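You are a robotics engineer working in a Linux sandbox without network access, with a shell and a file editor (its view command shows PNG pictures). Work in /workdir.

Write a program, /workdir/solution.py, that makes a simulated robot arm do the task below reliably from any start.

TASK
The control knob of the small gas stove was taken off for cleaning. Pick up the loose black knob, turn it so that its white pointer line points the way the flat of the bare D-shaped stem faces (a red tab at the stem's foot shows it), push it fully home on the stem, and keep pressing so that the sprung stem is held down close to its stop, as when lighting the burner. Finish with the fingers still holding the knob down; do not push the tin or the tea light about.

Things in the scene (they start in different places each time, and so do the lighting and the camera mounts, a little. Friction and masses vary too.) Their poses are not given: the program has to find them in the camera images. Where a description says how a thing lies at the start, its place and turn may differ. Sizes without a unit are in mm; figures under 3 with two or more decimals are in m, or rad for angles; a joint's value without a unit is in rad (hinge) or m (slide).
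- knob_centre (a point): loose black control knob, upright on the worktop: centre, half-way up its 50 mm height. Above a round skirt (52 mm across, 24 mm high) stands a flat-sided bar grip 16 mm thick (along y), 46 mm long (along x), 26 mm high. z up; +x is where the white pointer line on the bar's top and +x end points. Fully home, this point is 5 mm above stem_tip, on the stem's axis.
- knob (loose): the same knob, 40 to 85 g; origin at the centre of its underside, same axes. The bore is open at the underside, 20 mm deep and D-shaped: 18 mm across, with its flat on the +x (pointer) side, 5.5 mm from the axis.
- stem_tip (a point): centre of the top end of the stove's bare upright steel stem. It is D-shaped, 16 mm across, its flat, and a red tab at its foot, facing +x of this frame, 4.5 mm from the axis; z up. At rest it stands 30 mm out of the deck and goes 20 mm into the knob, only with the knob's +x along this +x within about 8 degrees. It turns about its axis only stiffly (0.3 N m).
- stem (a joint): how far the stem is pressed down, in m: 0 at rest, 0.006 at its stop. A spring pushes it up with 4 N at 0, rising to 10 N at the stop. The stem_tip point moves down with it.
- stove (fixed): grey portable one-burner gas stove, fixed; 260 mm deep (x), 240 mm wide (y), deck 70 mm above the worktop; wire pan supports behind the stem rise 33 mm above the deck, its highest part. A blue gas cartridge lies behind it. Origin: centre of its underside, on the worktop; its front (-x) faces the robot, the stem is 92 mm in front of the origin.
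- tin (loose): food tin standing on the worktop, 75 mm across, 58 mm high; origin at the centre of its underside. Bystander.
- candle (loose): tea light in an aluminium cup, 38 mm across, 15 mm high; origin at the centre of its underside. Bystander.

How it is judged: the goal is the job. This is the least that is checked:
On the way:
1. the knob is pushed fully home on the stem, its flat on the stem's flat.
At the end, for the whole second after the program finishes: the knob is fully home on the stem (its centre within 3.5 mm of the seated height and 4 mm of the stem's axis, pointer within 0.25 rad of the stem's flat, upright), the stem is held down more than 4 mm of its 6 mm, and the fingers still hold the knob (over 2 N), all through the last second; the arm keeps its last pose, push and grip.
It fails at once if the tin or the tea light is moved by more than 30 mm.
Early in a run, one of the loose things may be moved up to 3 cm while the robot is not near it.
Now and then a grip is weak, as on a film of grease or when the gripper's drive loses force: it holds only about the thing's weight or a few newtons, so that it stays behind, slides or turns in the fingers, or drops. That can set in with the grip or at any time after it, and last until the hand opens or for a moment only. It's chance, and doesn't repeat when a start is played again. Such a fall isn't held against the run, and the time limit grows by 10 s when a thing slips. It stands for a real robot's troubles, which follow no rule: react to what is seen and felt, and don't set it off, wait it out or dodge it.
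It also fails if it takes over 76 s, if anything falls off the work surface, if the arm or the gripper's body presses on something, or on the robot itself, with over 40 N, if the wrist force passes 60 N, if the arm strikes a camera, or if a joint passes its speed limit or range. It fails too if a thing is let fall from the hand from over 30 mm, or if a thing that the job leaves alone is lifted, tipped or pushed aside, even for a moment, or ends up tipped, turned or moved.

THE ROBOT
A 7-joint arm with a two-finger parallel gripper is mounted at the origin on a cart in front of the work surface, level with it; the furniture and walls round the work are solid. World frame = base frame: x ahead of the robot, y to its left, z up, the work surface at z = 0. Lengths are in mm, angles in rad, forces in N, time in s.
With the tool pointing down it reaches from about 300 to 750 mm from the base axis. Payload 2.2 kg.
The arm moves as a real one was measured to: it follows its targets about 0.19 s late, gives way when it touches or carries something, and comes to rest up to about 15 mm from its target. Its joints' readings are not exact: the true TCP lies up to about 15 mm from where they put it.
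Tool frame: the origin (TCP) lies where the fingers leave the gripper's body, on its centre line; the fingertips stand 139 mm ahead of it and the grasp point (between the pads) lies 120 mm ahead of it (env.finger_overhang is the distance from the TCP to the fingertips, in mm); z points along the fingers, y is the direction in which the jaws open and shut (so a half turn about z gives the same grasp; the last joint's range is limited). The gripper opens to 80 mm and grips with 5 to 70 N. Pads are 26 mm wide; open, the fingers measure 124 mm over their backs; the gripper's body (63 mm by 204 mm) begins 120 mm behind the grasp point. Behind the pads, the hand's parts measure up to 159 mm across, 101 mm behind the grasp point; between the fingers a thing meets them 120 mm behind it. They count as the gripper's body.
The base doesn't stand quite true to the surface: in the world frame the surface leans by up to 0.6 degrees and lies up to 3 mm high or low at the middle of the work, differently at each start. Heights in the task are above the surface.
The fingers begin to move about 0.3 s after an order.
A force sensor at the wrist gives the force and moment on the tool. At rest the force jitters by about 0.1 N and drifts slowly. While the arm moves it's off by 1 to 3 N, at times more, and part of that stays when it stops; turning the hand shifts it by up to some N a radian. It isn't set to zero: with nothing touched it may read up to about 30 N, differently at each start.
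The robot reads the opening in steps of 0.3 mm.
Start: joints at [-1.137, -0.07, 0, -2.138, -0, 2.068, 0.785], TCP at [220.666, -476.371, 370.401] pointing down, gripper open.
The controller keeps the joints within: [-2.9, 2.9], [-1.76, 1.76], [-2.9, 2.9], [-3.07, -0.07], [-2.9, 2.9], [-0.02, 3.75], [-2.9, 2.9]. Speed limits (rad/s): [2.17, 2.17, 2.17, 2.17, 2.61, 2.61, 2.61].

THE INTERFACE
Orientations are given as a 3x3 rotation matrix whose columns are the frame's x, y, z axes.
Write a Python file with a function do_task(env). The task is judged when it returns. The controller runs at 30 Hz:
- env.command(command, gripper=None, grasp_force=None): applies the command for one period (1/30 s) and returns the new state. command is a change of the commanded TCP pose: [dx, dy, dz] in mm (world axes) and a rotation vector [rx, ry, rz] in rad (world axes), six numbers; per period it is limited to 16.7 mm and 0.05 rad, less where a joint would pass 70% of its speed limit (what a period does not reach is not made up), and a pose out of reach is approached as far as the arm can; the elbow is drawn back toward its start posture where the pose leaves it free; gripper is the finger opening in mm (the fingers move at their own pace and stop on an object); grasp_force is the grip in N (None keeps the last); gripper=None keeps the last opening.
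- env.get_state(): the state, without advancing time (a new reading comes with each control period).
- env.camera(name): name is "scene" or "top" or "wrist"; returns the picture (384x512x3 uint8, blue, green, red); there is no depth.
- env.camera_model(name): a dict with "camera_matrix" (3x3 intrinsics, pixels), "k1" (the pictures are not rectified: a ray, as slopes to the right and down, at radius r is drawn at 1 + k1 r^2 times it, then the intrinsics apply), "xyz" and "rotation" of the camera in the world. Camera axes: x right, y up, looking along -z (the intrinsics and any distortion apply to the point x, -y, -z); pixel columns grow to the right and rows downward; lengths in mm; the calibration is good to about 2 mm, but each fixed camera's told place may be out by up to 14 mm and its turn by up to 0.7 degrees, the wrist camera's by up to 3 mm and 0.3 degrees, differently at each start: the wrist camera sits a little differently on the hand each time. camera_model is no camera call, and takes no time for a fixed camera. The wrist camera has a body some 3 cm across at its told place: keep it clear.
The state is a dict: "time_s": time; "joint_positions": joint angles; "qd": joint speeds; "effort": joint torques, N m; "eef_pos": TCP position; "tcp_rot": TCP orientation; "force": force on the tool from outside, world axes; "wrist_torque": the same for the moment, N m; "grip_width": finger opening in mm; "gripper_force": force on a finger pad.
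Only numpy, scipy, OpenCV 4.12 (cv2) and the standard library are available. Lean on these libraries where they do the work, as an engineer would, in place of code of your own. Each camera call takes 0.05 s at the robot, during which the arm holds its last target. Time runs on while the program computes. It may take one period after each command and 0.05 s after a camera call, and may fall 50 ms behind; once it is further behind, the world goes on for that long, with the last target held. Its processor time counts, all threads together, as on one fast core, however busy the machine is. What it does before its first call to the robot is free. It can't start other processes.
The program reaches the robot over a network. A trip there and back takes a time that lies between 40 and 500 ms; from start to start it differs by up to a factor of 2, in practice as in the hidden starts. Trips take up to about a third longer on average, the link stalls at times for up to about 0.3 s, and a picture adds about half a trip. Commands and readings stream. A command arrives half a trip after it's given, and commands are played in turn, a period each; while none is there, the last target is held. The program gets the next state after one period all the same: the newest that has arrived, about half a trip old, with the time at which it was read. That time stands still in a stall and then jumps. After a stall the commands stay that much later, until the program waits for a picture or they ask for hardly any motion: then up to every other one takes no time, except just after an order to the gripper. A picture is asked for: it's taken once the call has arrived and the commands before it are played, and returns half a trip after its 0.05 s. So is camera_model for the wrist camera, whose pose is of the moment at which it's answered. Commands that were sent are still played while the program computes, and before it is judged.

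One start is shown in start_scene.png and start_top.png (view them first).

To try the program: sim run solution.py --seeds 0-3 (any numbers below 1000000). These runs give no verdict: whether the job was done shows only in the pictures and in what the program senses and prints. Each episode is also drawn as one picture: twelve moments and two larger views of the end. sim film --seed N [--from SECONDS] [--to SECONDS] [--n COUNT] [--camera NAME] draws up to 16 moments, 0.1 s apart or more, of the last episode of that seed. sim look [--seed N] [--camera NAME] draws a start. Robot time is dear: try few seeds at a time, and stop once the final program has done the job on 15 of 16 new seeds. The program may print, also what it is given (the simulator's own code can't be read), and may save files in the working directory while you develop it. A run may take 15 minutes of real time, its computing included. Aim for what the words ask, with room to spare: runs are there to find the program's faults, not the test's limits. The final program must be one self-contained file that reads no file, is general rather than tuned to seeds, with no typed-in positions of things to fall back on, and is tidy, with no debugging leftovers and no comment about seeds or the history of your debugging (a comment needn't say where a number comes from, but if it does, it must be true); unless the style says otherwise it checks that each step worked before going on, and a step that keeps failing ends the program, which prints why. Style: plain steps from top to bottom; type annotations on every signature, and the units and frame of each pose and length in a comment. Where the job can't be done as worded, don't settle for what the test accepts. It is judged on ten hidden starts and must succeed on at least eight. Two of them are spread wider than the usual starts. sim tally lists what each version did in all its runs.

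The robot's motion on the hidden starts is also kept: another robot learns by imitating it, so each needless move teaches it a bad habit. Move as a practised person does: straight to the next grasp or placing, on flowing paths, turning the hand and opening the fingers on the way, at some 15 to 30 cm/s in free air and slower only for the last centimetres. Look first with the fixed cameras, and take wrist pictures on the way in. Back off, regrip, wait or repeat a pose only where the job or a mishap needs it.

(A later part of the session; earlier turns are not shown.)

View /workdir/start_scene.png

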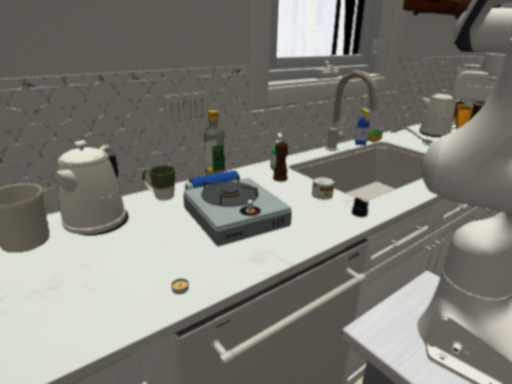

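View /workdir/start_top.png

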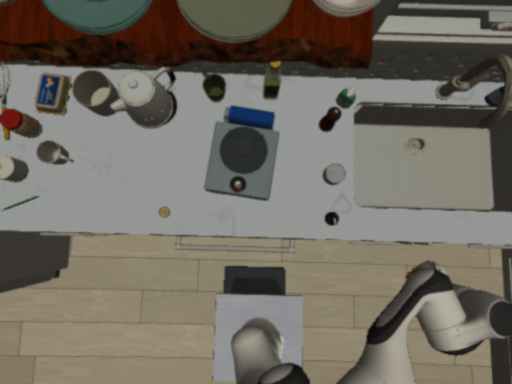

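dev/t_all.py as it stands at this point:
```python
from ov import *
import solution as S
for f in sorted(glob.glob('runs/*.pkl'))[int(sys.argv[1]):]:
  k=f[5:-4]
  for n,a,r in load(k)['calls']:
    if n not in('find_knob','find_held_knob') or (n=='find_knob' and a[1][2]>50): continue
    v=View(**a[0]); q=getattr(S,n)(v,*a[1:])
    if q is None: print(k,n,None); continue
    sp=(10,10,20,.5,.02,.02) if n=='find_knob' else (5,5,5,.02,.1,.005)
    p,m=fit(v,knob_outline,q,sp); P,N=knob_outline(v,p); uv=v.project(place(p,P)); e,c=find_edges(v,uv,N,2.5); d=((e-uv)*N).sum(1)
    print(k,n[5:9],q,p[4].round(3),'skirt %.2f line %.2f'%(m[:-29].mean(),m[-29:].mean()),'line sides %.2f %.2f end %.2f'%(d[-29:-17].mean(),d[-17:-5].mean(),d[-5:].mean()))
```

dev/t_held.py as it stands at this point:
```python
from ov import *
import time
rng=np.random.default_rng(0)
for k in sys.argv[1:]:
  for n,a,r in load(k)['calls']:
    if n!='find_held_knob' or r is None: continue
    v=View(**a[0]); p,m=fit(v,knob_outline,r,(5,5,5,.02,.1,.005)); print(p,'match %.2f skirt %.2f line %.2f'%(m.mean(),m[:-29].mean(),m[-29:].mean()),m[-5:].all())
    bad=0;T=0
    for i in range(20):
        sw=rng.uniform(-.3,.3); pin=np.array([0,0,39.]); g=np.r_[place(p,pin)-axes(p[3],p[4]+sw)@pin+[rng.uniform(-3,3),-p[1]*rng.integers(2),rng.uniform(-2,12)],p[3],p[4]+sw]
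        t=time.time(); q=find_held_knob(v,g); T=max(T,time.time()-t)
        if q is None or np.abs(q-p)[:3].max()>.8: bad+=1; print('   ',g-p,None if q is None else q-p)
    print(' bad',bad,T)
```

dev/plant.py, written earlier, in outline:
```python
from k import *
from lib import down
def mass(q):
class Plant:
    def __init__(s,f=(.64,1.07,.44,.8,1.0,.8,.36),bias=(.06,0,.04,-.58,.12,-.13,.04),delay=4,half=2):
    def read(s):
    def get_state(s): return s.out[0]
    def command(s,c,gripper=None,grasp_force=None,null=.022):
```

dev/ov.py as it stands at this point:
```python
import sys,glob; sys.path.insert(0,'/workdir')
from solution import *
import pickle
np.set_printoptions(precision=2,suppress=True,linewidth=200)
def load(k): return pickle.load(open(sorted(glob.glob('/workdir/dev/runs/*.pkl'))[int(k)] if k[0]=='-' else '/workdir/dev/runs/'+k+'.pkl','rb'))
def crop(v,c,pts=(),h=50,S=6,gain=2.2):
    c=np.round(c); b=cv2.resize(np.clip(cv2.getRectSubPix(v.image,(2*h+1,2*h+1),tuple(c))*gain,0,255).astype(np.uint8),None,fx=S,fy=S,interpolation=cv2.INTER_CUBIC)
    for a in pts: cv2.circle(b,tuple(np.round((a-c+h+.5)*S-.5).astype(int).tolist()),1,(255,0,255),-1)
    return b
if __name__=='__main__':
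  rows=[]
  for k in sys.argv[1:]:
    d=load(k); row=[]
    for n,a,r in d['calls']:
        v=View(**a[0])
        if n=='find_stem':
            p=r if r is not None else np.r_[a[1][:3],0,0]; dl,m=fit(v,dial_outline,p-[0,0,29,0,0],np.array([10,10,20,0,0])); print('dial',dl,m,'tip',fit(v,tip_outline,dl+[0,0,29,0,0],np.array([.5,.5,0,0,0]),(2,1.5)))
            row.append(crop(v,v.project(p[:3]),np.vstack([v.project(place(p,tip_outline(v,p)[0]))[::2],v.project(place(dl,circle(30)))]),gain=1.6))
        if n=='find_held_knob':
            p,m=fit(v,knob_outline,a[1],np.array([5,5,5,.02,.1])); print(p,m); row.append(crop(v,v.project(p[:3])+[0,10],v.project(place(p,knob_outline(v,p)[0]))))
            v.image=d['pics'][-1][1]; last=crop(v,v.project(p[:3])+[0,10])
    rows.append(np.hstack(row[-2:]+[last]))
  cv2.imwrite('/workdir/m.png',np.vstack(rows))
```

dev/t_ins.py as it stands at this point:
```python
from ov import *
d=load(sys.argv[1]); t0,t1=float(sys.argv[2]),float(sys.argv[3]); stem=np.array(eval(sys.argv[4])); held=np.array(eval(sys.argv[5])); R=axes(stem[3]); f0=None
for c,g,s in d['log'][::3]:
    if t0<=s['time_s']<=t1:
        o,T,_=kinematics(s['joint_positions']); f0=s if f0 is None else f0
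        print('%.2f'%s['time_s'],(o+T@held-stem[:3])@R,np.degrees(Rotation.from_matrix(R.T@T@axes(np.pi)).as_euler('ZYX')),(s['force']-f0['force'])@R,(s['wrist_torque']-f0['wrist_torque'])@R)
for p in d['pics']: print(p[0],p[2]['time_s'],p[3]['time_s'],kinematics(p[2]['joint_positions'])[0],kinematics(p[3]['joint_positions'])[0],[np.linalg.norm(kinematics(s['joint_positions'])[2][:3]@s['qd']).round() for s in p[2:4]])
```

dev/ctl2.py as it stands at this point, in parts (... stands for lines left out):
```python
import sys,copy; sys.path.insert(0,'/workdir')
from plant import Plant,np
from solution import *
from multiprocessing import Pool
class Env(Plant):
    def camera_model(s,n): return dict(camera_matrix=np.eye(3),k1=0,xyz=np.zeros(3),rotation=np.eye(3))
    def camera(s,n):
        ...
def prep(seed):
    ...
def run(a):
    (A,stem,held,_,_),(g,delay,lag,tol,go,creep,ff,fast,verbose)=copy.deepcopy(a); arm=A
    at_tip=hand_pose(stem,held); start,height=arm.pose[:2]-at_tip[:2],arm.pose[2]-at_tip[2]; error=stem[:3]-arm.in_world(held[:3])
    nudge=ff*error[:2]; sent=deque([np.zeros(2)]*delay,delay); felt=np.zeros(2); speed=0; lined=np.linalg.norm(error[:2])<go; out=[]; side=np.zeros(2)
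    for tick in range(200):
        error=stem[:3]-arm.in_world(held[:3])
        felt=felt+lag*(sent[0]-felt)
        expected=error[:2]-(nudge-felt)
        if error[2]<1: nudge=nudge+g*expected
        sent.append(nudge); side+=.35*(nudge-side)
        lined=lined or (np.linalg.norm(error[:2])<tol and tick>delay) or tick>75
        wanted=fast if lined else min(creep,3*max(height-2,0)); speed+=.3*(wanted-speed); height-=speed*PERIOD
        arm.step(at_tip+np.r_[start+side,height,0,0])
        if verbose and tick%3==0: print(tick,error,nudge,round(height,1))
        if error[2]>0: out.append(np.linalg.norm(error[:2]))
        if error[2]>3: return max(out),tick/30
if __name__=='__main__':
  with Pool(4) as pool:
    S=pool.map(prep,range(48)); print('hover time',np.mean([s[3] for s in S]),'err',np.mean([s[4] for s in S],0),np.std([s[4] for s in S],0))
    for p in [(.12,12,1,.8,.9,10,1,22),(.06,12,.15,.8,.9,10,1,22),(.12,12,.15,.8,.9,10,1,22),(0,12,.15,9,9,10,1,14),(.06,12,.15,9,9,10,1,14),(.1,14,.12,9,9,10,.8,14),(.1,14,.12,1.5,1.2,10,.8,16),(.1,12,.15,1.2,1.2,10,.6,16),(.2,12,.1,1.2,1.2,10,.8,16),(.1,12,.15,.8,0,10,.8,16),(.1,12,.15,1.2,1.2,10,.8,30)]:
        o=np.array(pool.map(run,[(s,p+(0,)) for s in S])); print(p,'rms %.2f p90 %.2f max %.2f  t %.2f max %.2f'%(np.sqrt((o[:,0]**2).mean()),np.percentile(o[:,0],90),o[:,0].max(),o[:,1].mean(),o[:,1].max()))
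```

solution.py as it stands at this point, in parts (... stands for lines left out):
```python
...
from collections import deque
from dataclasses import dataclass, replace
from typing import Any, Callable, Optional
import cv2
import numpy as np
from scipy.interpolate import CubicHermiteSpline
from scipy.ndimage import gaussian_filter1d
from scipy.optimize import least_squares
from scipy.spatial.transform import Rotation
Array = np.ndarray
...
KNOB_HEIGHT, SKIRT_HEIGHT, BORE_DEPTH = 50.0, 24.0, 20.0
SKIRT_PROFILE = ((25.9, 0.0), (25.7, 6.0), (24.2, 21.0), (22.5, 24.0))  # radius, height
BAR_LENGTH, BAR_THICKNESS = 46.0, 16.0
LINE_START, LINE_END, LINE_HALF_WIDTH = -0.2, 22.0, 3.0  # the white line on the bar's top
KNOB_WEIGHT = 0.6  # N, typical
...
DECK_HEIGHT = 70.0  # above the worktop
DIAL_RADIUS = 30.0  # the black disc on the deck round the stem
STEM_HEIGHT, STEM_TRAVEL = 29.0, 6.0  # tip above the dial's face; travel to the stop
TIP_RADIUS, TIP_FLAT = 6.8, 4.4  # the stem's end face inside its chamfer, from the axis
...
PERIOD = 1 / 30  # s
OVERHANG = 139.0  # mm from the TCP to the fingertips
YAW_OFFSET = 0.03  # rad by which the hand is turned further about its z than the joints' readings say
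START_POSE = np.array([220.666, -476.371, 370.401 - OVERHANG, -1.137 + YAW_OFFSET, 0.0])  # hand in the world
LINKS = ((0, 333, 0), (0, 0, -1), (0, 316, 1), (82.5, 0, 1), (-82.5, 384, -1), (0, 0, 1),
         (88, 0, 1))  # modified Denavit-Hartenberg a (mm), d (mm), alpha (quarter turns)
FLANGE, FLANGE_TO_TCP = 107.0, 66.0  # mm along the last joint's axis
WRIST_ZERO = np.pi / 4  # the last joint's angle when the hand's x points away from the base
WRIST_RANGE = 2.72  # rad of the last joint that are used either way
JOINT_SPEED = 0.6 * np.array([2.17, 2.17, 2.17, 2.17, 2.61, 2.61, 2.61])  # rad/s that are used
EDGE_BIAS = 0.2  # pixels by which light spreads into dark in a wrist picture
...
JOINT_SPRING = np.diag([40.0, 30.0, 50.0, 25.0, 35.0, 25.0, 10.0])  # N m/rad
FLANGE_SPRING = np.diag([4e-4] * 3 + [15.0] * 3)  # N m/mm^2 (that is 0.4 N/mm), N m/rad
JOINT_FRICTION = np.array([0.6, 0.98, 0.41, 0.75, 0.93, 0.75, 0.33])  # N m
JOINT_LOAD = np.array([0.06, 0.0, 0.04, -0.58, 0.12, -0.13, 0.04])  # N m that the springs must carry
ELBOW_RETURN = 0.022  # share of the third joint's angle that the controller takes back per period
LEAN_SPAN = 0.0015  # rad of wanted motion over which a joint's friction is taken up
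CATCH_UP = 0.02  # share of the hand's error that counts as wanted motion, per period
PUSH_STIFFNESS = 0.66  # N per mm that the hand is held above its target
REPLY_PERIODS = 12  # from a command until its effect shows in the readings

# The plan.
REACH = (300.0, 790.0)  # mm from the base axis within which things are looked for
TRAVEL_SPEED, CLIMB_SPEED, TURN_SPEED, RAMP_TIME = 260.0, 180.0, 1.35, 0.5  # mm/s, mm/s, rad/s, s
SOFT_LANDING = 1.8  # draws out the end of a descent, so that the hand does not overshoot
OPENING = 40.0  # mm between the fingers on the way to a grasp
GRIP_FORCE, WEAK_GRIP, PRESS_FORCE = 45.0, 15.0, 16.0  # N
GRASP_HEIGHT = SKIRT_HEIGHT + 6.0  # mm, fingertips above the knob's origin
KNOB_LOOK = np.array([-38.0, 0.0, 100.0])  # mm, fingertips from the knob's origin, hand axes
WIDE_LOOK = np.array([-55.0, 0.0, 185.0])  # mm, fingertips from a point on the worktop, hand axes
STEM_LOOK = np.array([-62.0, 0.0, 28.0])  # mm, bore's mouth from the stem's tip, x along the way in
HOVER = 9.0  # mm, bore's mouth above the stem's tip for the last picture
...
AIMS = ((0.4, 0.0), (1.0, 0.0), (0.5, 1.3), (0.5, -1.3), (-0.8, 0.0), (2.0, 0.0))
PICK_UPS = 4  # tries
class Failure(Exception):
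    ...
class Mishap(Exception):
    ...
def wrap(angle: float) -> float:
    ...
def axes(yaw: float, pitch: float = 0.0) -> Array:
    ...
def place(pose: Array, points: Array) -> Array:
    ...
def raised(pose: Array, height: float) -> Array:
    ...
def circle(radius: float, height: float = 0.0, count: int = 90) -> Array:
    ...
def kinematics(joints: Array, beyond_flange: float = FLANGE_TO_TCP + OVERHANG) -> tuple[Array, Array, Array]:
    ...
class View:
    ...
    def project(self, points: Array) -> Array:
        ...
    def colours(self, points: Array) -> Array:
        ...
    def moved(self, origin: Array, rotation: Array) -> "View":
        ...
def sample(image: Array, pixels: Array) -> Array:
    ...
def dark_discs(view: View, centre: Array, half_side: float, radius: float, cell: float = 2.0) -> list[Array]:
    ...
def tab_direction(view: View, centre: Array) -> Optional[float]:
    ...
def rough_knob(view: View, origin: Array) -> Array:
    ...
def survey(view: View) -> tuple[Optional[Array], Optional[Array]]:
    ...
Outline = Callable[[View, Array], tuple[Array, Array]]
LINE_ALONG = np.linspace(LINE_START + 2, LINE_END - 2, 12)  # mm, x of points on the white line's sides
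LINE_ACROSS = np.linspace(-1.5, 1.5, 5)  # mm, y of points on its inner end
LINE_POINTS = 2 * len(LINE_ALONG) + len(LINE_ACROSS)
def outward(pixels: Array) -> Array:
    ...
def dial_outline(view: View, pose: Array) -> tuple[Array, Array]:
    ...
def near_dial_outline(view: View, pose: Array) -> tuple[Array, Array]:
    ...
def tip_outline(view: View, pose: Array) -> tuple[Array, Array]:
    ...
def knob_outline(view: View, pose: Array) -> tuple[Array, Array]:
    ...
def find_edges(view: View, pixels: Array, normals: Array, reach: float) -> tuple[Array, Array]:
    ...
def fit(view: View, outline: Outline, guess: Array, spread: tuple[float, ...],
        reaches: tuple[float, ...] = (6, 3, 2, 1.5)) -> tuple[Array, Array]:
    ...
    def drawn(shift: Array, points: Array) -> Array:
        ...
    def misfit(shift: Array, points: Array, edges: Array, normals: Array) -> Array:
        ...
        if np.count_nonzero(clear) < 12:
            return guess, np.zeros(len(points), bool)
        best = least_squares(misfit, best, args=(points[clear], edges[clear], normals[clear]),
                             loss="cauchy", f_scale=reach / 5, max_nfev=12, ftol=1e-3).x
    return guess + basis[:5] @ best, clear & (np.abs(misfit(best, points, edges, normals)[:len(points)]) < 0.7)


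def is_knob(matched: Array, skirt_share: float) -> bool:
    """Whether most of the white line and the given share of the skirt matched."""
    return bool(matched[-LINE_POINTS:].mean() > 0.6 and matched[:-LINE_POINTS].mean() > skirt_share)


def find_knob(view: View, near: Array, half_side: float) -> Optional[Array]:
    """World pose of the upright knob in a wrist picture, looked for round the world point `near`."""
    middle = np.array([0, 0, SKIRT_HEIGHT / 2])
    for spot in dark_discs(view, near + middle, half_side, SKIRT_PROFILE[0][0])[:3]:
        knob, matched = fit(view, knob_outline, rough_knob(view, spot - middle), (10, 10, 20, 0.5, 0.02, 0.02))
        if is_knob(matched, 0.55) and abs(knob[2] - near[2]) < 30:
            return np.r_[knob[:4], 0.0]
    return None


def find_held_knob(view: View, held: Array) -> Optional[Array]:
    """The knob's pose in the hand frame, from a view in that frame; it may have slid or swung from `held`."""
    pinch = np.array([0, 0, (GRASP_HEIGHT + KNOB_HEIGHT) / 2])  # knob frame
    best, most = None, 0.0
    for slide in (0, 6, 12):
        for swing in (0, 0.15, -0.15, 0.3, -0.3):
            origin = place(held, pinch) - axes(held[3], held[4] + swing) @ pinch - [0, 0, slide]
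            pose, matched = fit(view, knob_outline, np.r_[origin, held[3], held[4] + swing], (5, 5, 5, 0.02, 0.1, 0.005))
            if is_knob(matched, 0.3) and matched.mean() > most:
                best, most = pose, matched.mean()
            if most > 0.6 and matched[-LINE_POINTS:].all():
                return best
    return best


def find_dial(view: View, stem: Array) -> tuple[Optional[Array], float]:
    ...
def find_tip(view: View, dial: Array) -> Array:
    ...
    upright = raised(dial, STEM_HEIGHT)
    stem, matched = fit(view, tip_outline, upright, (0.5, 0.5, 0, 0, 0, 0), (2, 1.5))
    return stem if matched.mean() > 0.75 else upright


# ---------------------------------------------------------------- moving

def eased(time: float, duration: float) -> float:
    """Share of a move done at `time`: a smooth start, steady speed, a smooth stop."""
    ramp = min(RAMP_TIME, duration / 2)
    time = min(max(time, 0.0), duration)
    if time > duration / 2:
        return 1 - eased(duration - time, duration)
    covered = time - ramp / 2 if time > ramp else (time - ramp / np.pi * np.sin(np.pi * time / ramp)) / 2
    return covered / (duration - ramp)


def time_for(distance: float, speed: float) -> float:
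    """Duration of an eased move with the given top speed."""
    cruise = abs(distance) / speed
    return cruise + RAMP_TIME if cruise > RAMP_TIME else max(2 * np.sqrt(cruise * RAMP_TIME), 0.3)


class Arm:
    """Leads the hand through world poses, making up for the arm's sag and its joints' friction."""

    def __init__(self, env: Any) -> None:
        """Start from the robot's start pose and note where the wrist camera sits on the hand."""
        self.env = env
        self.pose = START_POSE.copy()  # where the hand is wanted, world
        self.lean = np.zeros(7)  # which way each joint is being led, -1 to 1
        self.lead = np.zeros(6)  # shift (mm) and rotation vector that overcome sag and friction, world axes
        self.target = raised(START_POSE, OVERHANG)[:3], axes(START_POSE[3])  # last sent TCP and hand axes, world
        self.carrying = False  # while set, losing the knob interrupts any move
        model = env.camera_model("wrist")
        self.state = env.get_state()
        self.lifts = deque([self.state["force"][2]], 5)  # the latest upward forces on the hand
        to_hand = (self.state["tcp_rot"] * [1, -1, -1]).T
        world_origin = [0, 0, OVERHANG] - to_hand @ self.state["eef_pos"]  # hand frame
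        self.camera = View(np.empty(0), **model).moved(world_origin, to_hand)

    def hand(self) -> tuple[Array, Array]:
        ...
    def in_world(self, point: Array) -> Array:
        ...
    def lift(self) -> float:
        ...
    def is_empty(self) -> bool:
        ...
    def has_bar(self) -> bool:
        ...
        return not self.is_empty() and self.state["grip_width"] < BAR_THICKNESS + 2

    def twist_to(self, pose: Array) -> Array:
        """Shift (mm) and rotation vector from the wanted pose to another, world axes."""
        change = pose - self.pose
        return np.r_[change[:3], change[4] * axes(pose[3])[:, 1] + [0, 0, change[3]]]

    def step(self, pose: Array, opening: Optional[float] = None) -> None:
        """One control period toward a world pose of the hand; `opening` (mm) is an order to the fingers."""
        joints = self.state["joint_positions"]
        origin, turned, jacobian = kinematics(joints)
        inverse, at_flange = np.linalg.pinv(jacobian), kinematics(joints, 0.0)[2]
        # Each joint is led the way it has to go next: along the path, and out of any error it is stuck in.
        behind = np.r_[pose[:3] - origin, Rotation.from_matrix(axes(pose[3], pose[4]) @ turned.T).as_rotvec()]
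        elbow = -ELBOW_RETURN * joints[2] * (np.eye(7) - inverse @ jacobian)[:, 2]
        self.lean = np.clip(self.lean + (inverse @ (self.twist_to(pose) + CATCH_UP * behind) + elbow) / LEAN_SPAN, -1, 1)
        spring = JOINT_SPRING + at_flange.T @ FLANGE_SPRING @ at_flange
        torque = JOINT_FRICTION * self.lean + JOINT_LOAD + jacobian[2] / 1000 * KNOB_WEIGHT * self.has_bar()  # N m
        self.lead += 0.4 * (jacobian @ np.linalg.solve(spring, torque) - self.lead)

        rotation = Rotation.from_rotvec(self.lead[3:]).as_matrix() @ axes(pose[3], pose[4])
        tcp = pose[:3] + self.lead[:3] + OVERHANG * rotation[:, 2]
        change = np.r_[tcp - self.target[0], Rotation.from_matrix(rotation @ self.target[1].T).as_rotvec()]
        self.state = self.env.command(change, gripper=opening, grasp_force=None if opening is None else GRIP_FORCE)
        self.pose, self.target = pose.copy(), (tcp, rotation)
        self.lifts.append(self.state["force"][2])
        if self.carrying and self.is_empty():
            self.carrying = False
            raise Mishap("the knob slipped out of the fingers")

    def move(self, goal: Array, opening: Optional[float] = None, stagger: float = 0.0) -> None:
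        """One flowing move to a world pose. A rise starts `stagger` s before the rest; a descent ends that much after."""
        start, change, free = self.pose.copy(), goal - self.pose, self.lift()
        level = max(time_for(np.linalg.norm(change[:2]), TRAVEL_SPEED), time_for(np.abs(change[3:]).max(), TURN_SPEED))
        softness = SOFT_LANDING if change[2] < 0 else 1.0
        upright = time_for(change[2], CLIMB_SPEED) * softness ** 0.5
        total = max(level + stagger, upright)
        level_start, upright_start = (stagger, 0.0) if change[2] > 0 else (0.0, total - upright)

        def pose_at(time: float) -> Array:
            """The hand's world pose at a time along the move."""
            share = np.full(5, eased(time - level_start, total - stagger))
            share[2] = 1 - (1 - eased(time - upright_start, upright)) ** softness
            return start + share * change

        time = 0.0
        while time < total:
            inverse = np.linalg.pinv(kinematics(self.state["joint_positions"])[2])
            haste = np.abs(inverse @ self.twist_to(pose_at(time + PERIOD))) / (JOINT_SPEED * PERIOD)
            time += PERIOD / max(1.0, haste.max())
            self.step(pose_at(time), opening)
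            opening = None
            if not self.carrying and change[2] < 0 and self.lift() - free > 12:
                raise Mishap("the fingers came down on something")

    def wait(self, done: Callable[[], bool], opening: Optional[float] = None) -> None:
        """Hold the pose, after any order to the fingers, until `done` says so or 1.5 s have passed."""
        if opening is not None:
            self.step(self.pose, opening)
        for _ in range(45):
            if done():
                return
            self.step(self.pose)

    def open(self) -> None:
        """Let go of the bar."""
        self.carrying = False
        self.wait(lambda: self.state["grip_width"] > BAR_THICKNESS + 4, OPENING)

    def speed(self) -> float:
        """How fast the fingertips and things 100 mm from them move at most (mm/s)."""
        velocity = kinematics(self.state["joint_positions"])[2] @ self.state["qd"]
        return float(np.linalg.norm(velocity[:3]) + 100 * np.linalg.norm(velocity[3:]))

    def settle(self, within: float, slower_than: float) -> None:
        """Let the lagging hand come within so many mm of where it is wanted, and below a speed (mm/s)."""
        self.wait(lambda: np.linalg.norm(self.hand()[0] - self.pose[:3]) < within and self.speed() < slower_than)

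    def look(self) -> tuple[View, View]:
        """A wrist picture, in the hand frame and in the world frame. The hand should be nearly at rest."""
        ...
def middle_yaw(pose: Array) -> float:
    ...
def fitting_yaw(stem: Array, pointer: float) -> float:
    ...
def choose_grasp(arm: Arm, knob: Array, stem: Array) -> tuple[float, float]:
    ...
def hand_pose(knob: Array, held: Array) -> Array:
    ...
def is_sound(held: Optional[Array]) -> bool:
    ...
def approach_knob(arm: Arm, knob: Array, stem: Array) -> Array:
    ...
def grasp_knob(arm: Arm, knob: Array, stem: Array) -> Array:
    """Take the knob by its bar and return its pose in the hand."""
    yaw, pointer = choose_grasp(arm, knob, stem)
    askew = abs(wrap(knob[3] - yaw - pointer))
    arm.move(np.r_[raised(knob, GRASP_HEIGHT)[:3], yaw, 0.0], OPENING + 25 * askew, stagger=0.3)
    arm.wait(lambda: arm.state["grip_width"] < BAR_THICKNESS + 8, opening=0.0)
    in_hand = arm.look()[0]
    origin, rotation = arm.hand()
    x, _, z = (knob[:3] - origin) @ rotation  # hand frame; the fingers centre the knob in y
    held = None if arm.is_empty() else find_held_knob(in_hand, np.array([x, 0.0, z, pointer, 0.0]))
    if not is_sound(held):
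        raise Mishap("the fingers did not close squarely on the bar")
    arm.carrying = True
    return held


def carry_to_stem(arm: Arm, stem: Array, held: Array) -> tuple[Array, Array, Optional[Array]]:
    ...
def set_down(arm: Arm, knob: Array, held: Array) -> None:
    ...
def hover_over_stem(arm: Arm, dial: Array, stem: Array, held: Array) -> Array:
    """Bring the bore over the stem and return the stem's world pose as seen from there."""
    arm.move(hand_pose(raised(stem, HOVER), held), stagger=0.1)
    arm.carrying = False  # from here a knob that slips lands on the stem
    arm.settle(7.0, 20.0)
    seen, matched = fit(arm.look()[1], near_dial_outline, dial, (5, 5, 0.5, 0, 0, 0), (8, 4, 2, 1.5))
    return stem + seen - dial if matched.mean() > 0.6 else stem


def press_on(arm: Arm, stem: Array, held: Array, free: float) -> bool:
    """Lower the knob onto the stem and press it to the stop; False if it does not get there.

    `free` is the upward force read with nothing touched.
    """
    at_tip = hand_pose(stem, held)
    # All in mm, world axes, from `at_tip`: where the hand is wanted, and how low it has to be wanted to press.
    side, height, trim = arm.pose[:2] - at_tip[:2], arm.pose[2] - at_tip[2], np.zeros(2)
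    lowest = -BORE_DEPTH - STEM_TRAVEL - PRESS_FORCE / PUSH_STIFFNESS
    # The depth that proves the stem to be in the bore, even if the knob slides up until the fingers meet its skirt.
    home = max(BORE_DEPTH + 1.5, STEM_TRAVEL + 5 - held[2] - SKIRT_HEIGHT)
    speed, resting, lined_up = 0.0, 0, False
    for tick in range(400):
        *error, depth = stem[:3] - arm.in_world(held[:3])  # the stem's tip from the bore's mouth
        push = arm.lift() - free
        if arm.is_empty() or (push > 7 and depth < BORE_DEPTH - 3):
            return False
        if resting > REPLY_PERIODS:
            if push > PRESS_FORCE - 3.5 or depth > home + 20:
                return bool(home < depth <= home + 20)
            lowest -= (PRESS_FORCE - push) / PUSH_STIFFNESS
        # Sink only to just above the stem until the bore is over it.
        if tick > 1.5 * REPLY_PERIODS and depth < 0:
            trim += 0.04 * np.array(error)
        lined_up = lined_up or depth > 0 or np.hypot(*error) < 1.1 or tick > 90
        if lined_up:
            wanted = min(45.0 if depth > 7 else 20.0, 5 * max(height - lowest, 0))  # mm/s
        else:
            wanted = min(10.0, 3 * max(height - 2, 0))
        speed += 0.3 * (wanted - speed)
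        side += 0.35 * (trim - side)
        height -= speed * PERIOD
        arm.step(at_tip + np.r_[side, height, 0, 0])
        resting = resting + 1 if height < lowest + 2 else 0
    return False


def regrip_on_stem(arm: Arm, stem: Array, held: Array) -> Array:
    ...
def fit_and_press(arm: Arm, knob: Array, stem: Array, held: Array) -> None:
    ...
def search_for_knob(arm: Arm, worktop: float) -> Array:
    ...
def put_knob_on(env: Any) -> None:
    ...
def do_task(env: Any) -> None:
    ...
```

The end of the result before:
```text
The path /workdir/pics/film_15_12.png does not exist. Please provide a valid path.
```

```bash
cd /workdir; python3 - <<'E'
s=open('solution.py').read()
def rep(a,b):
    global s
    assert a in s,a
    s=s.replace(a,b)
a=s.index("def eased(");b=s.index("class Arm:")
s=s[:a]+'''def eased(time: float, duration: float) -> float:
    """Share of a move done at `time`: a smooth start, steady speed, and a longer smooth stop."""
    start, stop = np.array(RAMPS) * min(1.0, duration / sum(RAMPS))
    time = min(max(time, 0.0), duration)

    def ramped(span: float, ramp: float) -> float:
        """Way covered from rest within `span`, in seconds' worth of the top speed."""
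        return span - ramp / 2 if span > ramp else (span - ramp / np.pi * np.sin(np.pi * span / ramp)) / 2

    whole = duration - (start + stop) / 2
    return ramped(time, start) / whole if time < duration - stop else 1 - ramped(duration - time, stop) / whole


def time_for(distance: float, speed: float) -> float:
    """Duration of an eased move with the given top speed."""
    cruise, ramps = abs(distance) / speed, sum(RAMPS) / 2
    return cruise + ramps if cruise > ramps else max(2 * np.sqrt(cruise * ramps), 0.3)


'''+s[b:]
rep("TRAVEL_SPEED, CLIMB_SPEED, TURN_SPEED, RAMP_TIME = 260.0, 180.0, 1.35, 0.5  # mm/s, mm/s, rad/s, s\nSOFT_LANDING = 1.8  # draws out the end of a descent, so that the hand does not overshoot\n",
"TRAVEL_SPEED, CLIMB_SPEED, NEAR_SPEED = 260.0, 180.0, 110.0  # mm/s; the last is for the final centimetres\nTURN_SPEED = 1.35  # rad/s\nRAMPS = (0.4, 0.8)  # s to speed up and to stop; the long stop keeps the hand from overshooting\n")
rep("stagger: float = 0.0) -> None:\n        \"\"\"One flowing","stagger: float = 0.0,\n             speed: float = TRAVEL_SPEED) -> None:\n        \"\"\"One flowing")
rep("change[:2]), TRAVEL_SPEED)","change[:2]), speed)")
rep("        softness = SOFT_LANDING if change[2] < 0 else 1.0\n        upright = time_for(change[2], CLIMB_SPEED) * softness ** 0.5\n","        upright = time_for(change[2], min(speed, CLIMB_SPEED))\n")
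rep("1 - (1 - eased(time - upright_start, upright)) ** softness","eased(time - upright_start, upright)")
rep("OPENING + 25 * askew, stagger=0.3)","OPENING + 25 * askew, 0.3, NEAR_SPEED)")
rep("held), stagger=0.1)\n    arm.carrying = False","held), stagger=0.1, speed=NEAR_SPEED)\n    arm.carrying = False")
rep('''        self.wait(lambda: np.linalg.norm(self.hand()[0] - self.pose[:3]) < within and self.speed() < slower_than)
''','''        self.wait(lambda: np.linalg.norm(self.hand()[0] - self.pose[:3]) < within and max(self.speeds) < slower_than)
''')
a=s.index("    def speed(self)");b=s.index("    def settle(")
s=s[:a]+s[b:]
rep('''        self.lifts.append(self.state["force"][2])
''','''        self.lifts.append(self.state["force"][2])
        velocity = jacobian @ self.state["qd"]
        self.speeds.append(np.linalg.norm(velocity[:3]) + 100 * np.linalg.norm(velocity[3:]))
''')
rep("the latest upward forces on the hand\n","the latest upward forces on the hand\n        self.speeds = deque([0.0], 3)  # the latest speeds (mm/s) of points up to 100 mm from the fingertips\n")
rep('''opening: Optional[float] = None) -> None:
        """One control period toward a world pose of the hand; `opening` (mm) is an order to the fingers."""''','''opening: Optional[float] = None, push: float = 0.0) -> None:
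        """One control period toward a world pose of the hand, pushing straight down with `push` (N).

        `opening` (mm) is an order to the fingers.
        """''')
rep("jacobian[2] / 1000 * KNOB_WEIGHT * self.has_bar()  # N m","jacobian[2] / 1000 * upward  # N m")
rep("        torque = JOINT_F","        upward = KNOB_WEIGHT * self.has_bar() - push\n        torque = JOINT_F")
rep("PUSH_STIFFNESS = 0.66  # N per mm that the hand is held above its target\n","PUSH_STIFFNESS = 0.6  # N per mm that the hand is held above its target\n")
rep('''    lowest = -BORE_DEPTH - STEM_TRAVEL - PRESS_FORCE / PUSH_STIFFNESS
''','''    stop = -BORE_DEPTH - STEM_TRAVEL
    lowest = stop - PRESS_FORCE / PUSH_STIFFNESS
''')
rep("        arm.step(at_tip + np.r_[side, height, 0, 0])","        arm.step(at_tip + np.r_[side, max(height, stop), 0, 0], push=max(stop - height, 0) * PUSH_STIFFNESS)")
rep("        if tick > 1.5 * REPLY_PERIODS and depth < 0:\n            trim += 0.04","        if tick > 2 * REPLY_PERIODS and depth < 0:\n            trim += 0.04")
rep('''def is_knob(matched: Array, skirt_share: float) -> bool:
    """Whether most of the white line and the given share of the skirt matched."""
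    return bool(matched[-LINE_POINTS:].mean() > 0.6 and matched[:-LINE_POINTS].mean() > skirt_share)
''','''def is_knob(view: View, pose: Array, matched: Array, skirt_share: float) -> bool:
    """Whether the line is white all along, and most of its edges and the given share of the skirt matched."""
    middle = np.stack(np.broadcast_arrays(LINE_ALONG[:, None], LINE_ACROSS, KNOB_HEIGHT), axis=-1)
    white = view.colours(place(pose, middle))[..., 0].max(axis=1)
    return bool(white.min() > 0.7 * white.max() and matched[-LINE_POINTS:].mean() > 0.6
                and matched[:-LINE_POINTS].mean() > skirt_share)
''')
rep("is_knob(matched, 0.55)","is_knob(view, knob, matched, 0.55)"); rep("is_knob(matched, 0.3)","is_knob(view, pose, matched, 0.3)")
rep("            if most > 0.6 and matched[-LINE_POINTS:].all():\n                return best","                if most > 0.58 and matched[-len(LINE_ACROSS):].mean() > 0.5:\n                    return best")
open('solution.py','w').write(s)
E
cd dev; python3 t_all.py 0 | grep -c line;  python3 t_all.py 0 | grep None; python3 t_held.py 9214946163 9214940038 9214596169 9214580863| cut -c1-120
cat > ctl5.py <<'E'
import sys; sys.path.insert(0,'/workdir')
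from plant import Plant,np
import solution as S
from solution import *
from ctl2 import Env
from multiprocessing import Pool
F=np.array([.64,1.07,.44,.8,1,.8,.36])
class Done(Exception): pass
def run(a):
    seed,p=a
    for k,v in p.items(): setattr(S,k,v)
    r=np.random.default_rng(seed); half=r.integers(2,4)
    P=Env(f=F*r.uniform(.93,1.07,7),bias=np.array([.06,0,.04,-.58,.12,-.13,.04])+r.normal(0,1,7)*[.04,.06,.04,.05,.04,.02,.02],delay=half+r.integers(2,5),half=half);P.half=half
    A=Arm(P); A.has_bar=lambda:False; stem=np.array([r.uniform(480,600),r.uniform(-80,170),108,np.pi+r.uniform(-.7,.7),0]); held=np.array([r.uniform(-3,2),r.uniform(-2,2),-27,np.pi*(r.random()<.75),0])
    if abs(fitting_yaw(stem,held[3])-middle_yaw(stem))>2.6: held[3]=np.pi
    def look():
        a=A.hand()[0]; A.look(); return np.linalg.norm(A.hand()[0]-a)
    k=np.array([r.uniform(420,640),r.choice([-280,-200,330]),38,r.uniform(-1,2.5),0]); A.move(k-[30,0,-70,0,0],stagger=.1); A.settle(14,90); m0=look(); A.move(k,None,.3,S.NEAR_SPEED); zs=[]
    for i in range(25): A.step(k); zs.append(A.hand()[0]-k[:3])
    P.bias=P.bias+np.array([0,-.35,0,.28,0,.05,0])*r.uniform(.65,1.35); A.has_bar=lambda:True
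    w=stem[:2]-k[:2]; yaw=fitting_yaw(stem,held[3]); b=np.clip(wrap(np.arctan2(w[1],w[0])-yaw),-.9,.9)
    A.move(hand_pose(stem+np.r_[axes(yaw+b)@STEM_LOOK+np.r_[r.normal(0,6,2),0],0,0],held),stagger=.45); A.settle(12,70); m1=look(); t1=P.t
    A.move(hand_pose(raised(stem,9),held),stagger=.1,speed=S.NEAR_SPEED); A.settle(7,20); m2=look(); t2=P.t; e0=stem[:3]-A.in_world(held[:3])+[0,0,9]
    stem[:2]+=r.normal(0,.9,2); out=[]; st=A.step
    def step(*a,**k):
        st(*a,**k); e=stem[:3]-A.in_world(held[:3])
        if e[2]>0: out.append(e[:2])
        if e[2]>3: raise Done
    A.step=step
    try: press_on(A,stem,held,0)
    except Done: pass
    return np.r_[np.linalg.norm(out,axis=1).max(),t1,t2-t1,P.t-t2,m0,m1,m2,e0,np.min(zs,0)[2]]
if __name__=='__main__':
  np.set_printoptions(precision=1,suppress=True)
  with Pool(4) as pool:
    for p in eval(sys.argv[1]):
        o=np.array(pool.map(run,[(s,p) for s in range(32)])); print(p,'\n   rms %.2f p90 %.2f max %.2f'%(np.sqrt((o[:,0]**2).mean()),np.percentile(o[:,0],90),o[:,0].max()),'t',o[:,1:4].mean(0),'moved',o[:,4:7].mean(0),o[:,4:7].max(0),'e0',o[:,7:].mean(0),o[:,7:].std(0),flush=True)
E
OMP_NUM_THREADS=1 python3 ctl5.py "[dict(RAMPS=(.4,.8),NEAR_SPEED=110),dict(RAMPS=(.5,.5),NEAR_SPEED=260),dict(RAMPS=(.4,1.),NEAR_SPEED=130),dict(RAMPS=(.35,.8),NEAR_SPEED=150)]"
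```

```text
63
9213961071 find_held_knob None
[ -0.37   3.26 -28.06   3.15   0.  ] match 0.70 skirt 0.62 line 0.90 True
 bad 0 0.025999784469604492
[ -0.39   3.3  -28.34   3.15   0.  ] match 0.70 skirt 0.62 line 0.90 True
 bad 0 0.04599714279174805
[ -3.49   0.48 -25.65  -0.01   0.03] match 0.71 skirt 0.60 line 1.00 True
 bad 0 0.12817740440368652
[ -3.38   0.79 -26.35  -0.     0.02] match 0.73 skirt 0.64 line 1.00 True
    [ 8.94 -0.01 11.19  0.   -0.25] [-0.28  0.1  -1.79  0.   -0.02]
    [ 3.12 -0.   10.8   0.   -0.02] [ 0.21 -0.05  1.15  0.    0.01]
    [-8.47 -0.78  3.53  0.    0.2 ] [ 0.16 -0.04  0.94 -0.    0.01]
    [-4.92 -0.78  9.9   0.    0.17] [ 0.13 -0.04  0.82  0.    0.01]
    [ 4.65 -0.79 11.63  0.   -0.05] [ 0.15 -0.04  0.84  0.    0.01]
 bad 5 0.06473922729492188
[ -0.83   2.35 -25.58  -0.     0.01] match 0.73 skirt 0.64 line 1.00 True
 bad 0 0.06648850440979004
[ -0.65   2.43 -27.57   0.     0.01] match 0.77 skirt 0.69 line 1.00 True
    [-8.13 -0.01 10.36  0.    0.19] [ 0.15 -0.02  1.07  0.    0.01]
 bad 1 0.14447355270385742
[ -0.28   2.41 -26.95   0.     0.01] match 0.74 skirt 0.65 line 1.00 True
 bad 0 0.12652945518493652
[ -0.33   0.26 -25.06   3.14  -0.01] match 0.72 skirt 0.62 line 1.00 True
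 bad 0 0.04237961769104004
[ -0.35   0.19 -25.2    3.14  -0.01] match 0.80 skirt 0.73 line 1.00 True
 bad 0 0.034673452377319336
[ -0.29   0.3  -24.36   3.14  -0.02] match 0.75 skirt 0.66 line 1.00 True
 bad 0 0.03511810302734375
[ -0.42   0.33 -24.74   3.14  -0.01] match 0.70 skirt 0.59 line 1.00 True
    [-7.15 -0.01  9.1   0.   -0.15] [ 0.08 -0.01  0.97 -0.   -0.01]
 bad 1 0.05924201011657715
{'RAMPS': (0.4, 0.8), 'NEAR_SPEED': 110} 
   rms 0.58 p90 0.83 max 0.95 t [8.9 2.1 1.3] moved [3.8 1.9 0.5] [7.2 5.1 1.1] e0 [ 0.1  0.1  1.1 -1.3] [0.5 0.4 0.5 0.4]
{'RAMPS': (0.5, 0.5), 'NEAR_SPEED': 260} 
   rms 0.65 p90 0.88 max 1.61 t [8.5 1.8 1.5] moved [4.9 3.4 1.6] [9.3 7.2 2.9] e0 [-0.3  0.3  1.5 -5.5] [0.9 1.2 0.9 0.3]
{'RAMPS': (0.4, 1.0), 'NEAR_SPEED': 130} 
   rms 0.58 p90 0.82 max 0.95 t [8.9 2.  1.3] moved [4.4 1.8 0.5] [6.3 4.2 1. ] e0 [ 0.1  0.1  1.1 -1.2] [0.5 0.4 0.5 0.5]
{'RAMPS': (0.35, 0.8), 'NEAR_SPEED': 150} 
   rms 0.59 p90 0.84 max 0.97 t [8.6 1.9 1.3] moved [3.9 2.  0.6] [7.2 5.2 1.3] e0 [ 0.   0.2  1.4 -2.2] [0.6 0.5 0.6 0.3]
```

```bash
cd /workdir; sed -i 's/= 260.0, 180.0, 110.0/= 260.0, 180.0, 130.0/' solution.py; cat solution.py dev/rec.py > dbg.py; sim run dbg.py --seeds 17-22
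```

```text
seed 17: ran (16.97 s, 0.06 s of it while the program computed)
  peaks (forces smoothed over 0.04 s; joint_speed as a share of its limit): {'wrist_N': 17.84, 'joint_speed': 0.61}
  printed:
    4.83 approach_knob [431.13 336.67  11.49   0.35   0.  ] rough [407.   357.     0.     0.52   0.  ]
    7.39 grasp_knob [ -0.85   0.98 -28.32  -0.    -0.01] touch 0.0
    10.93 carry_to_stem [524.33  -5.19 110.07   2.74   0.  ] [ -0.45   1.02 -27.58  -0.    -0.01]
    12.69 hover_over_stem [523.77  -5.19 109.98   2.74   0.  ] shift [-0.56 -0.   -0.09] err [ 0.84  0.11 -9.  ]
    15.20 press_on True mouth [ -1.    -0.48 -24.75] push 17.3 grip 45.0 w 13.6 q7 -1.94 entry [-0.08  0.31]
    Done: the knob is home on the stem and held down.
    END 15.2 dev/runs/9215093183.pkl cpu [0.02 0.03 0.05] 0.0
seed 18: ran (18.32 s, 0.06 s of it while the program computed)
  peaks (forces smoothed over 0.04 s; joint_speed as a share of its limit): {'wrist_N': 17.05, 'joint_speed': 0.56}
  printed:
    5.31 approach_knob [591.97 330.93  11.24   5.54   0.  ] rough [584.   306.     0.     5.59   0.  ]
    7.42 grasp_knob [ -1.01   0.51 -25.34   0.    -0.01] touch 0.0
    12.07 carry_to_stem [458.64  94.28 110.57  -2.76   0.  ] [ -0.96   0.27 -25.8    0.    -0.01]
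    14.12 hover_over_stem [458.32  93.64 110.26  -2.76   0.  ] shift [-0.32 -0.65 -0.3 ] err [ 0.51 -0.05 -7.31]
    16.68 press_on True mouth [ -0.07   0.14 -27.58] push 16.6 grip 45.0 w 13.2 q7 -2.51 entry [ 0.37 -0.11]
    Done: the knob is home on the stem and held down.
    END 16.68 dev/runs/9215094978.pkl cpu [0.02 0.03 0.05] 0.0
seed 19: ran (15.87 s, 0.05 s of it while the program computed)
  peaks (forces smoothed over 0.04 s; joint_speed as a share of its limit): {'wrist_N': 17.81, 'joint_speed': 0.2}
  printed:
    3.26 approach_knob [ 465.38 -218.7     5.27    2.58    0.  ] rough [ 470.   -195.      0.      2.79    0.  ]
    5.58 grasp_knob [ -0.31   2.24 -27.72   3.15   0.01] touch 0.0
    8.37 carry_to_stem [502.64 140.41 108.42   2.71   0.  ] [ -0.38   2.22 -28.26   3.14   0.01]
    10.32 hover_over_stem [502.81 141.26 108.07   2.71   0.  ] shift [ 0.17  0.86 -0.34] err [-0.5   2.13 -7.88]
    14.06 press_on True mouth [  0.03  -0.05 -25.92] push 16.7 grip 45.0 w 13.9 q7 1.52 entry [ 0.24 -0.36]
    Done: the knob is home on the stem and held down.
    END 14.06 dev/runs/9215093110.pkl cpu [0.02 0.03 0.05] 0.0
seed 20: ran (15.2 s, 0.06 s of it while the program computed)
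  peaks (forces smoothed over 0.04 s; joint_speed as a share of its limit): {'wrist_N': 16.87, 'joint_speed': 0.41}
  printed:
    3.58 approach_knob [ 638.91 -288.76   13.11    2.1     0.  ] rough [ 632.   -273.      0.      2.18    0.  ]
    5.91 grasp_knob [  0.77   0.64 -27.83   3.15   0.01] touch 0.0
    8.61 carry_to_stem [505.45   6.91 108.52   3.03   0.  ] [  1.07   0.61 -33.87   3.14   0.03]
    10.59 hover_over_stem [505.91   8.22 108.56   3.03   0.  ] shift [0.46 1.3  0.04] err [ 0.02  2.31 -7.41]
    13.49 press_on True mouth [ -0.31   0.55 -25.83] push 16.8 grip 45.0 w 12.2 q7 0.94 entry [-0.64  0.92]
    Done: the knob is home on the stem and held down.
    END 13.49 dev/runs/9215092549.pkl cpu [0.02 0.03 0.05] 0.0
seed 21: ran (18.14 s)
  peaks (forces smoothed over 0.04 s; joint_speed as a share of its limit): {'wrist_N': 17.17, 'joint_speed': 0.59}
  printed:
    5.13 approach_knob [467.74 268.66   8.24   2.03   0.  ] rough [455.   306.     0.     1.83   0.  ]
    7.88 grasp_knob [ -0.5    0.48 -26.69   3.15   0.  ] touch 0.0
    10.39 carry_to_stem [568.75 169.31 110.32   3.11   0.  ] [ -0.18   0.43 -24.73   3.15  -0.01]
    12.25 hover_over_stem [568.25 169.13 109.95   3.11   0.  ] shift [-0.5  -0.18 -0.37] err [-1.03  2.37 -7.54]
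    16.34 press_on True mouth [  0.41  -0.77 -25.05] push 16.8 grip 45.0 w 13.9 q7 1.15 entry [ 0.1  -0.53]
    Done: the knob is home on the stem and held down.
    END 16.34 dev/runs/9215105709.pkl cpu [0.02 0.03 0.04] 0.0
seed 22: ran (14.59 s)
  peaks (forces smoothed over 0.04 s; joint_speed as a share of its limit): {'wrist_N': 18.16, 'joint_speed': 0.32}
  printed:
    2.75 approach_knob [ 511.27 -257.93    5.59    3.59    0.  ] rough [ 500.   -255.      0.      3.67    0.  ]
    5.16 grasp_knob [ -2.17  -0.15 -29.3    3.15  -0.01] touch 0.0
    8.12 carry_to_stem [521.13 105.51 104.81  -3.13   0.  ] [ -2.15  -0.29 -29.     3.15  -0.01]
    10.03 hover_over_stem [521.17 105.79 104.83  -3.13   0.  ] shift [0.05 0.28 0.02] err [-0.06  1.73 -6.82]
    12.93 press_on True mouth [  0.15   0.6  -26.04] push 17.7 grip 45.0 w 13.9 q7 1.03 entry [-0.37  0.52]
    Done: the knob is home on the stem and held down.
    END 12.93 dev/runs/9215104656.pkl cpu [0.02 0.02 0.04] 0.0
seed 17 drawn, picture: /workdir/pics/film_30_17.png
seed 18 drawn, picture: /workdir/pics/film_30_18.png
seed 19 drawn, picture: /workdir/pics/film_30_19.png
seed 20 drawn, picture: /workdir/pics/film_30_20.png
seed 21 drawn, picture: /workdir/pics/film_30_21.png
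seed 22 drawn, picture: /workdir/pics/film_30_22.png
6 run
```

View /workdir/pics/film_30_18.png

```bash
cd /workdir/dev; cat > sp.py <<'E'
from ov import *
im=np.full((220*len(sys.argv[1:]),1500,3),255,np.uint8)
for i,k in enumerate(sys.argv[1:]):
    d=load(k); S=[x[2] for x in d['log']]; t=np.array([s['time_s'] for s in S]); V=np.array([kinematics(s['joint_positions'])[2]@s['qd'] for s in S]); z=np.array([kinematics(s['joint_positions'])[0][2] for s in S])
    for y,c in ((np.linalg.norm(V[:,:3],axis=1)*.55,(0,0,0)),(abs(V[:,5])*110,(255,0,0)),(z*.8,(0,160,0))): cv2.polylines(im,[np.c_[t*80,220*i+210-y].astype(np.int32)],False,c)
    for s in range(19): cv2.line(im,(s*80,220*i+208),(s*80,220*i+216),(0,0,255))
    print(k,np.linalg.norm(V[:,:3],axis=1).max())
cv2.imwrite('../m.png',im)
E
python3 sp.py 9215094978 9215093110 9215105709 9215104656; python3 t_ins.py 9215105709 11.5 16.4 "[568.25,169.13,109.95,3.11]" "[-.18,.43,-24.73]" | cut -c1-32
```

View /workdir/m.png

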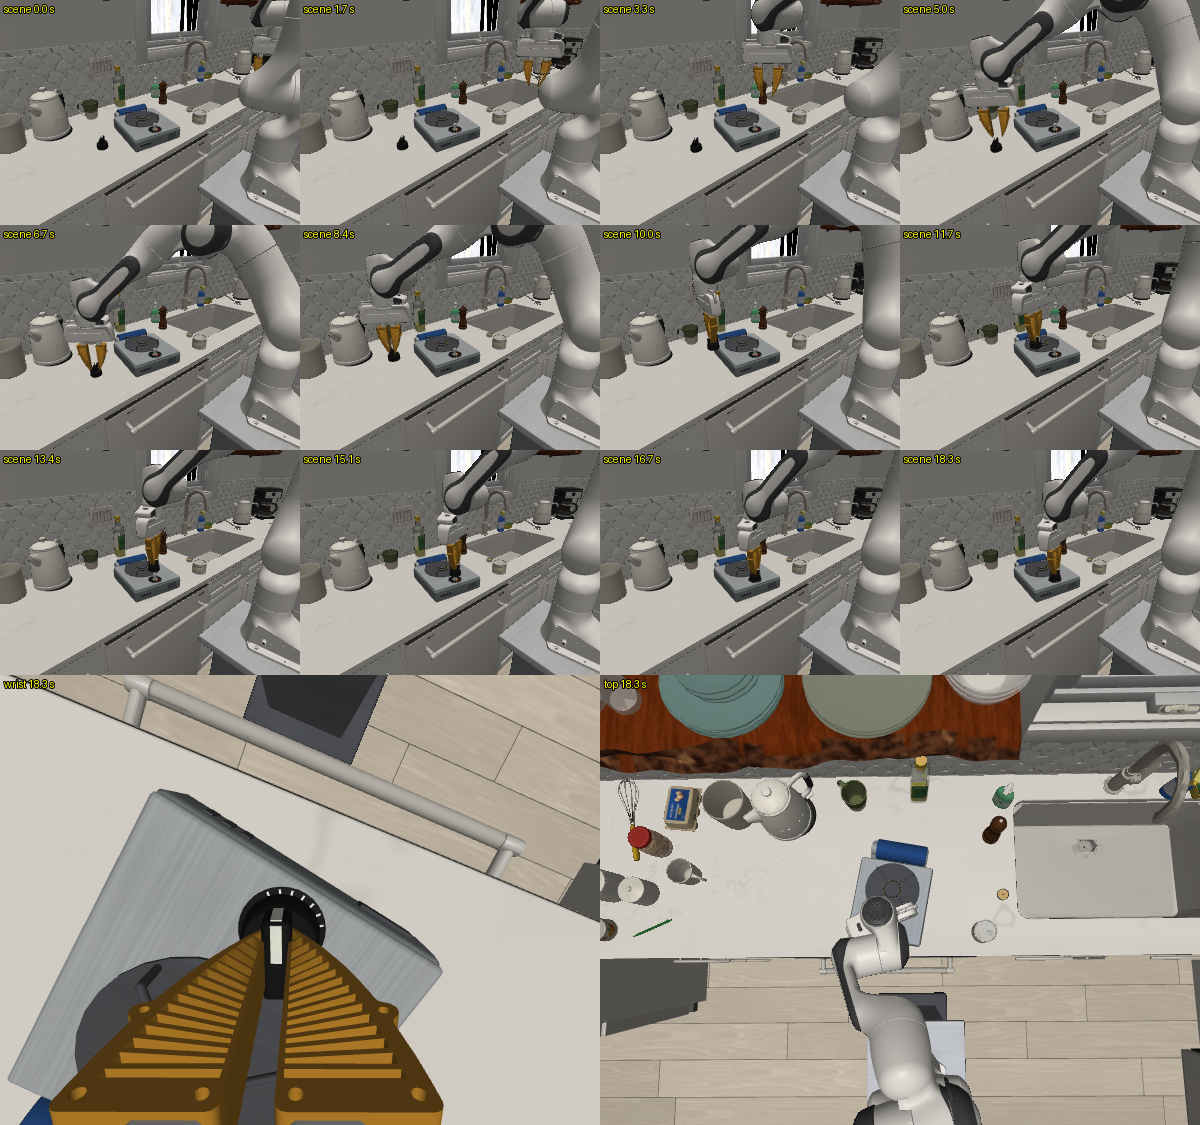

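```text
9215094978 314.53752845206947
9215093110 310.50794967976185
9215105709 285.50684817389936
9215104656 327.00231866443886
11.59 [-0.2   2.64 14.78] [-0.24
11.69 [-0.87  2.55 10.07] [-0.15
11.79 [-1.    2.47  7.82] [-0.11
12.33 [-1.06  2.26  7.52] [-0.12
12.43 [-1.09  2.26  7.55] [-0.13
12.53 [-1.08  2.22  7.55] [-0.13
12.63 [-1.08  2.21  7.57] [-0.14
12.73 [-1.06  2.17  7.56] [-0.15
12.82 [-1.06  2.12  7.53] [-0.15
12.88 [-1.09  2.14  7.38] [-0.15
13.03 [-0.85  2.14  6.63] [-0.15
13.12 [-0.58  2.23  5.9 ] [-0.15
13.22 [-0.37  2.3   5.16] [-0.15
13.33 [-0.24  2.34  4.2 ] [-0.15
13.43 [-0.21  2.32  3.5 ] [-0.15
13.52 [-0.2   2.35  3.04] [-0.15
13.62 [-0.21  2.3   2.67] [-0.15
13.73 [-0.17  2.22  2.48] [-0.15
13.83 [-0.13  2.01  2.42] [-0.14
13.91 [-0.05  1.74  2.4 ] [-0.12
14.03 [0.08 1.23 2.4 ] [-0.07  0
14.12 [0.18 0.88 2.41] [-0.05  0
14.22 [0.3  0.58 2.39] [-0.07  0
14.31 [0.37 0.26 2.4 ] [-0.08  0
14.39 [0.43 0.09 2.37] [-0.08  0
14.51 [ 0.47 -0.19  2.2 ] [-0.09
14.62 [ 0.46 -0.36  1.48] [-0.08
14.72 [ 0.47 -0.47  0.03] [-0.08
14.82 [ 0.5  -0.52 -1.83] [-0.08
14.92 [ 0.54 -0.55 -3.79] [-0.08
15.03 [ 0.55 -0.57 -6.29] [-0.08
15.12 [ 0.56 -0.59 -8.04] [-0.08
15.22 [ 0.57 -0.64 -9.98] [-0.07
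15.32 [  0.55  -0.63 -11.9 ] [-0
15.43 [  0.56  -0.68 -14.15] [-0
15.53 [  0.52  -0.67 -16.06] [-0
15.60 [  0.49  -0.75 -18.07] [-0
15.68 [  0.43  -0.81 -19.52] [-0
15.80 [  0.51  -0.75 -19.81] [-0
15.90 [  0.62  -0.75 -20.76] [-0
16.03 [  0.73  -0.71 -23.43] [-0
16.10 [  0.78  -0.73 -24.83] [-0
16.23 [  0.72  -0.79 -24.97] [-0
16.32 [  0.79  -0.77 -25.02] [-0
top 0.1083 0.475 [ 220.91 -476.8
wrist 4.7083 5.1333 [444.17 340.
wrist 7.3917 7.8833 [466.3  266.
wrist 9.9833 10.3917 [539.42 197
wrist 11.825 12.25 [569.08 166.3
end 16.3417 16.3417 [567.39 169.
```

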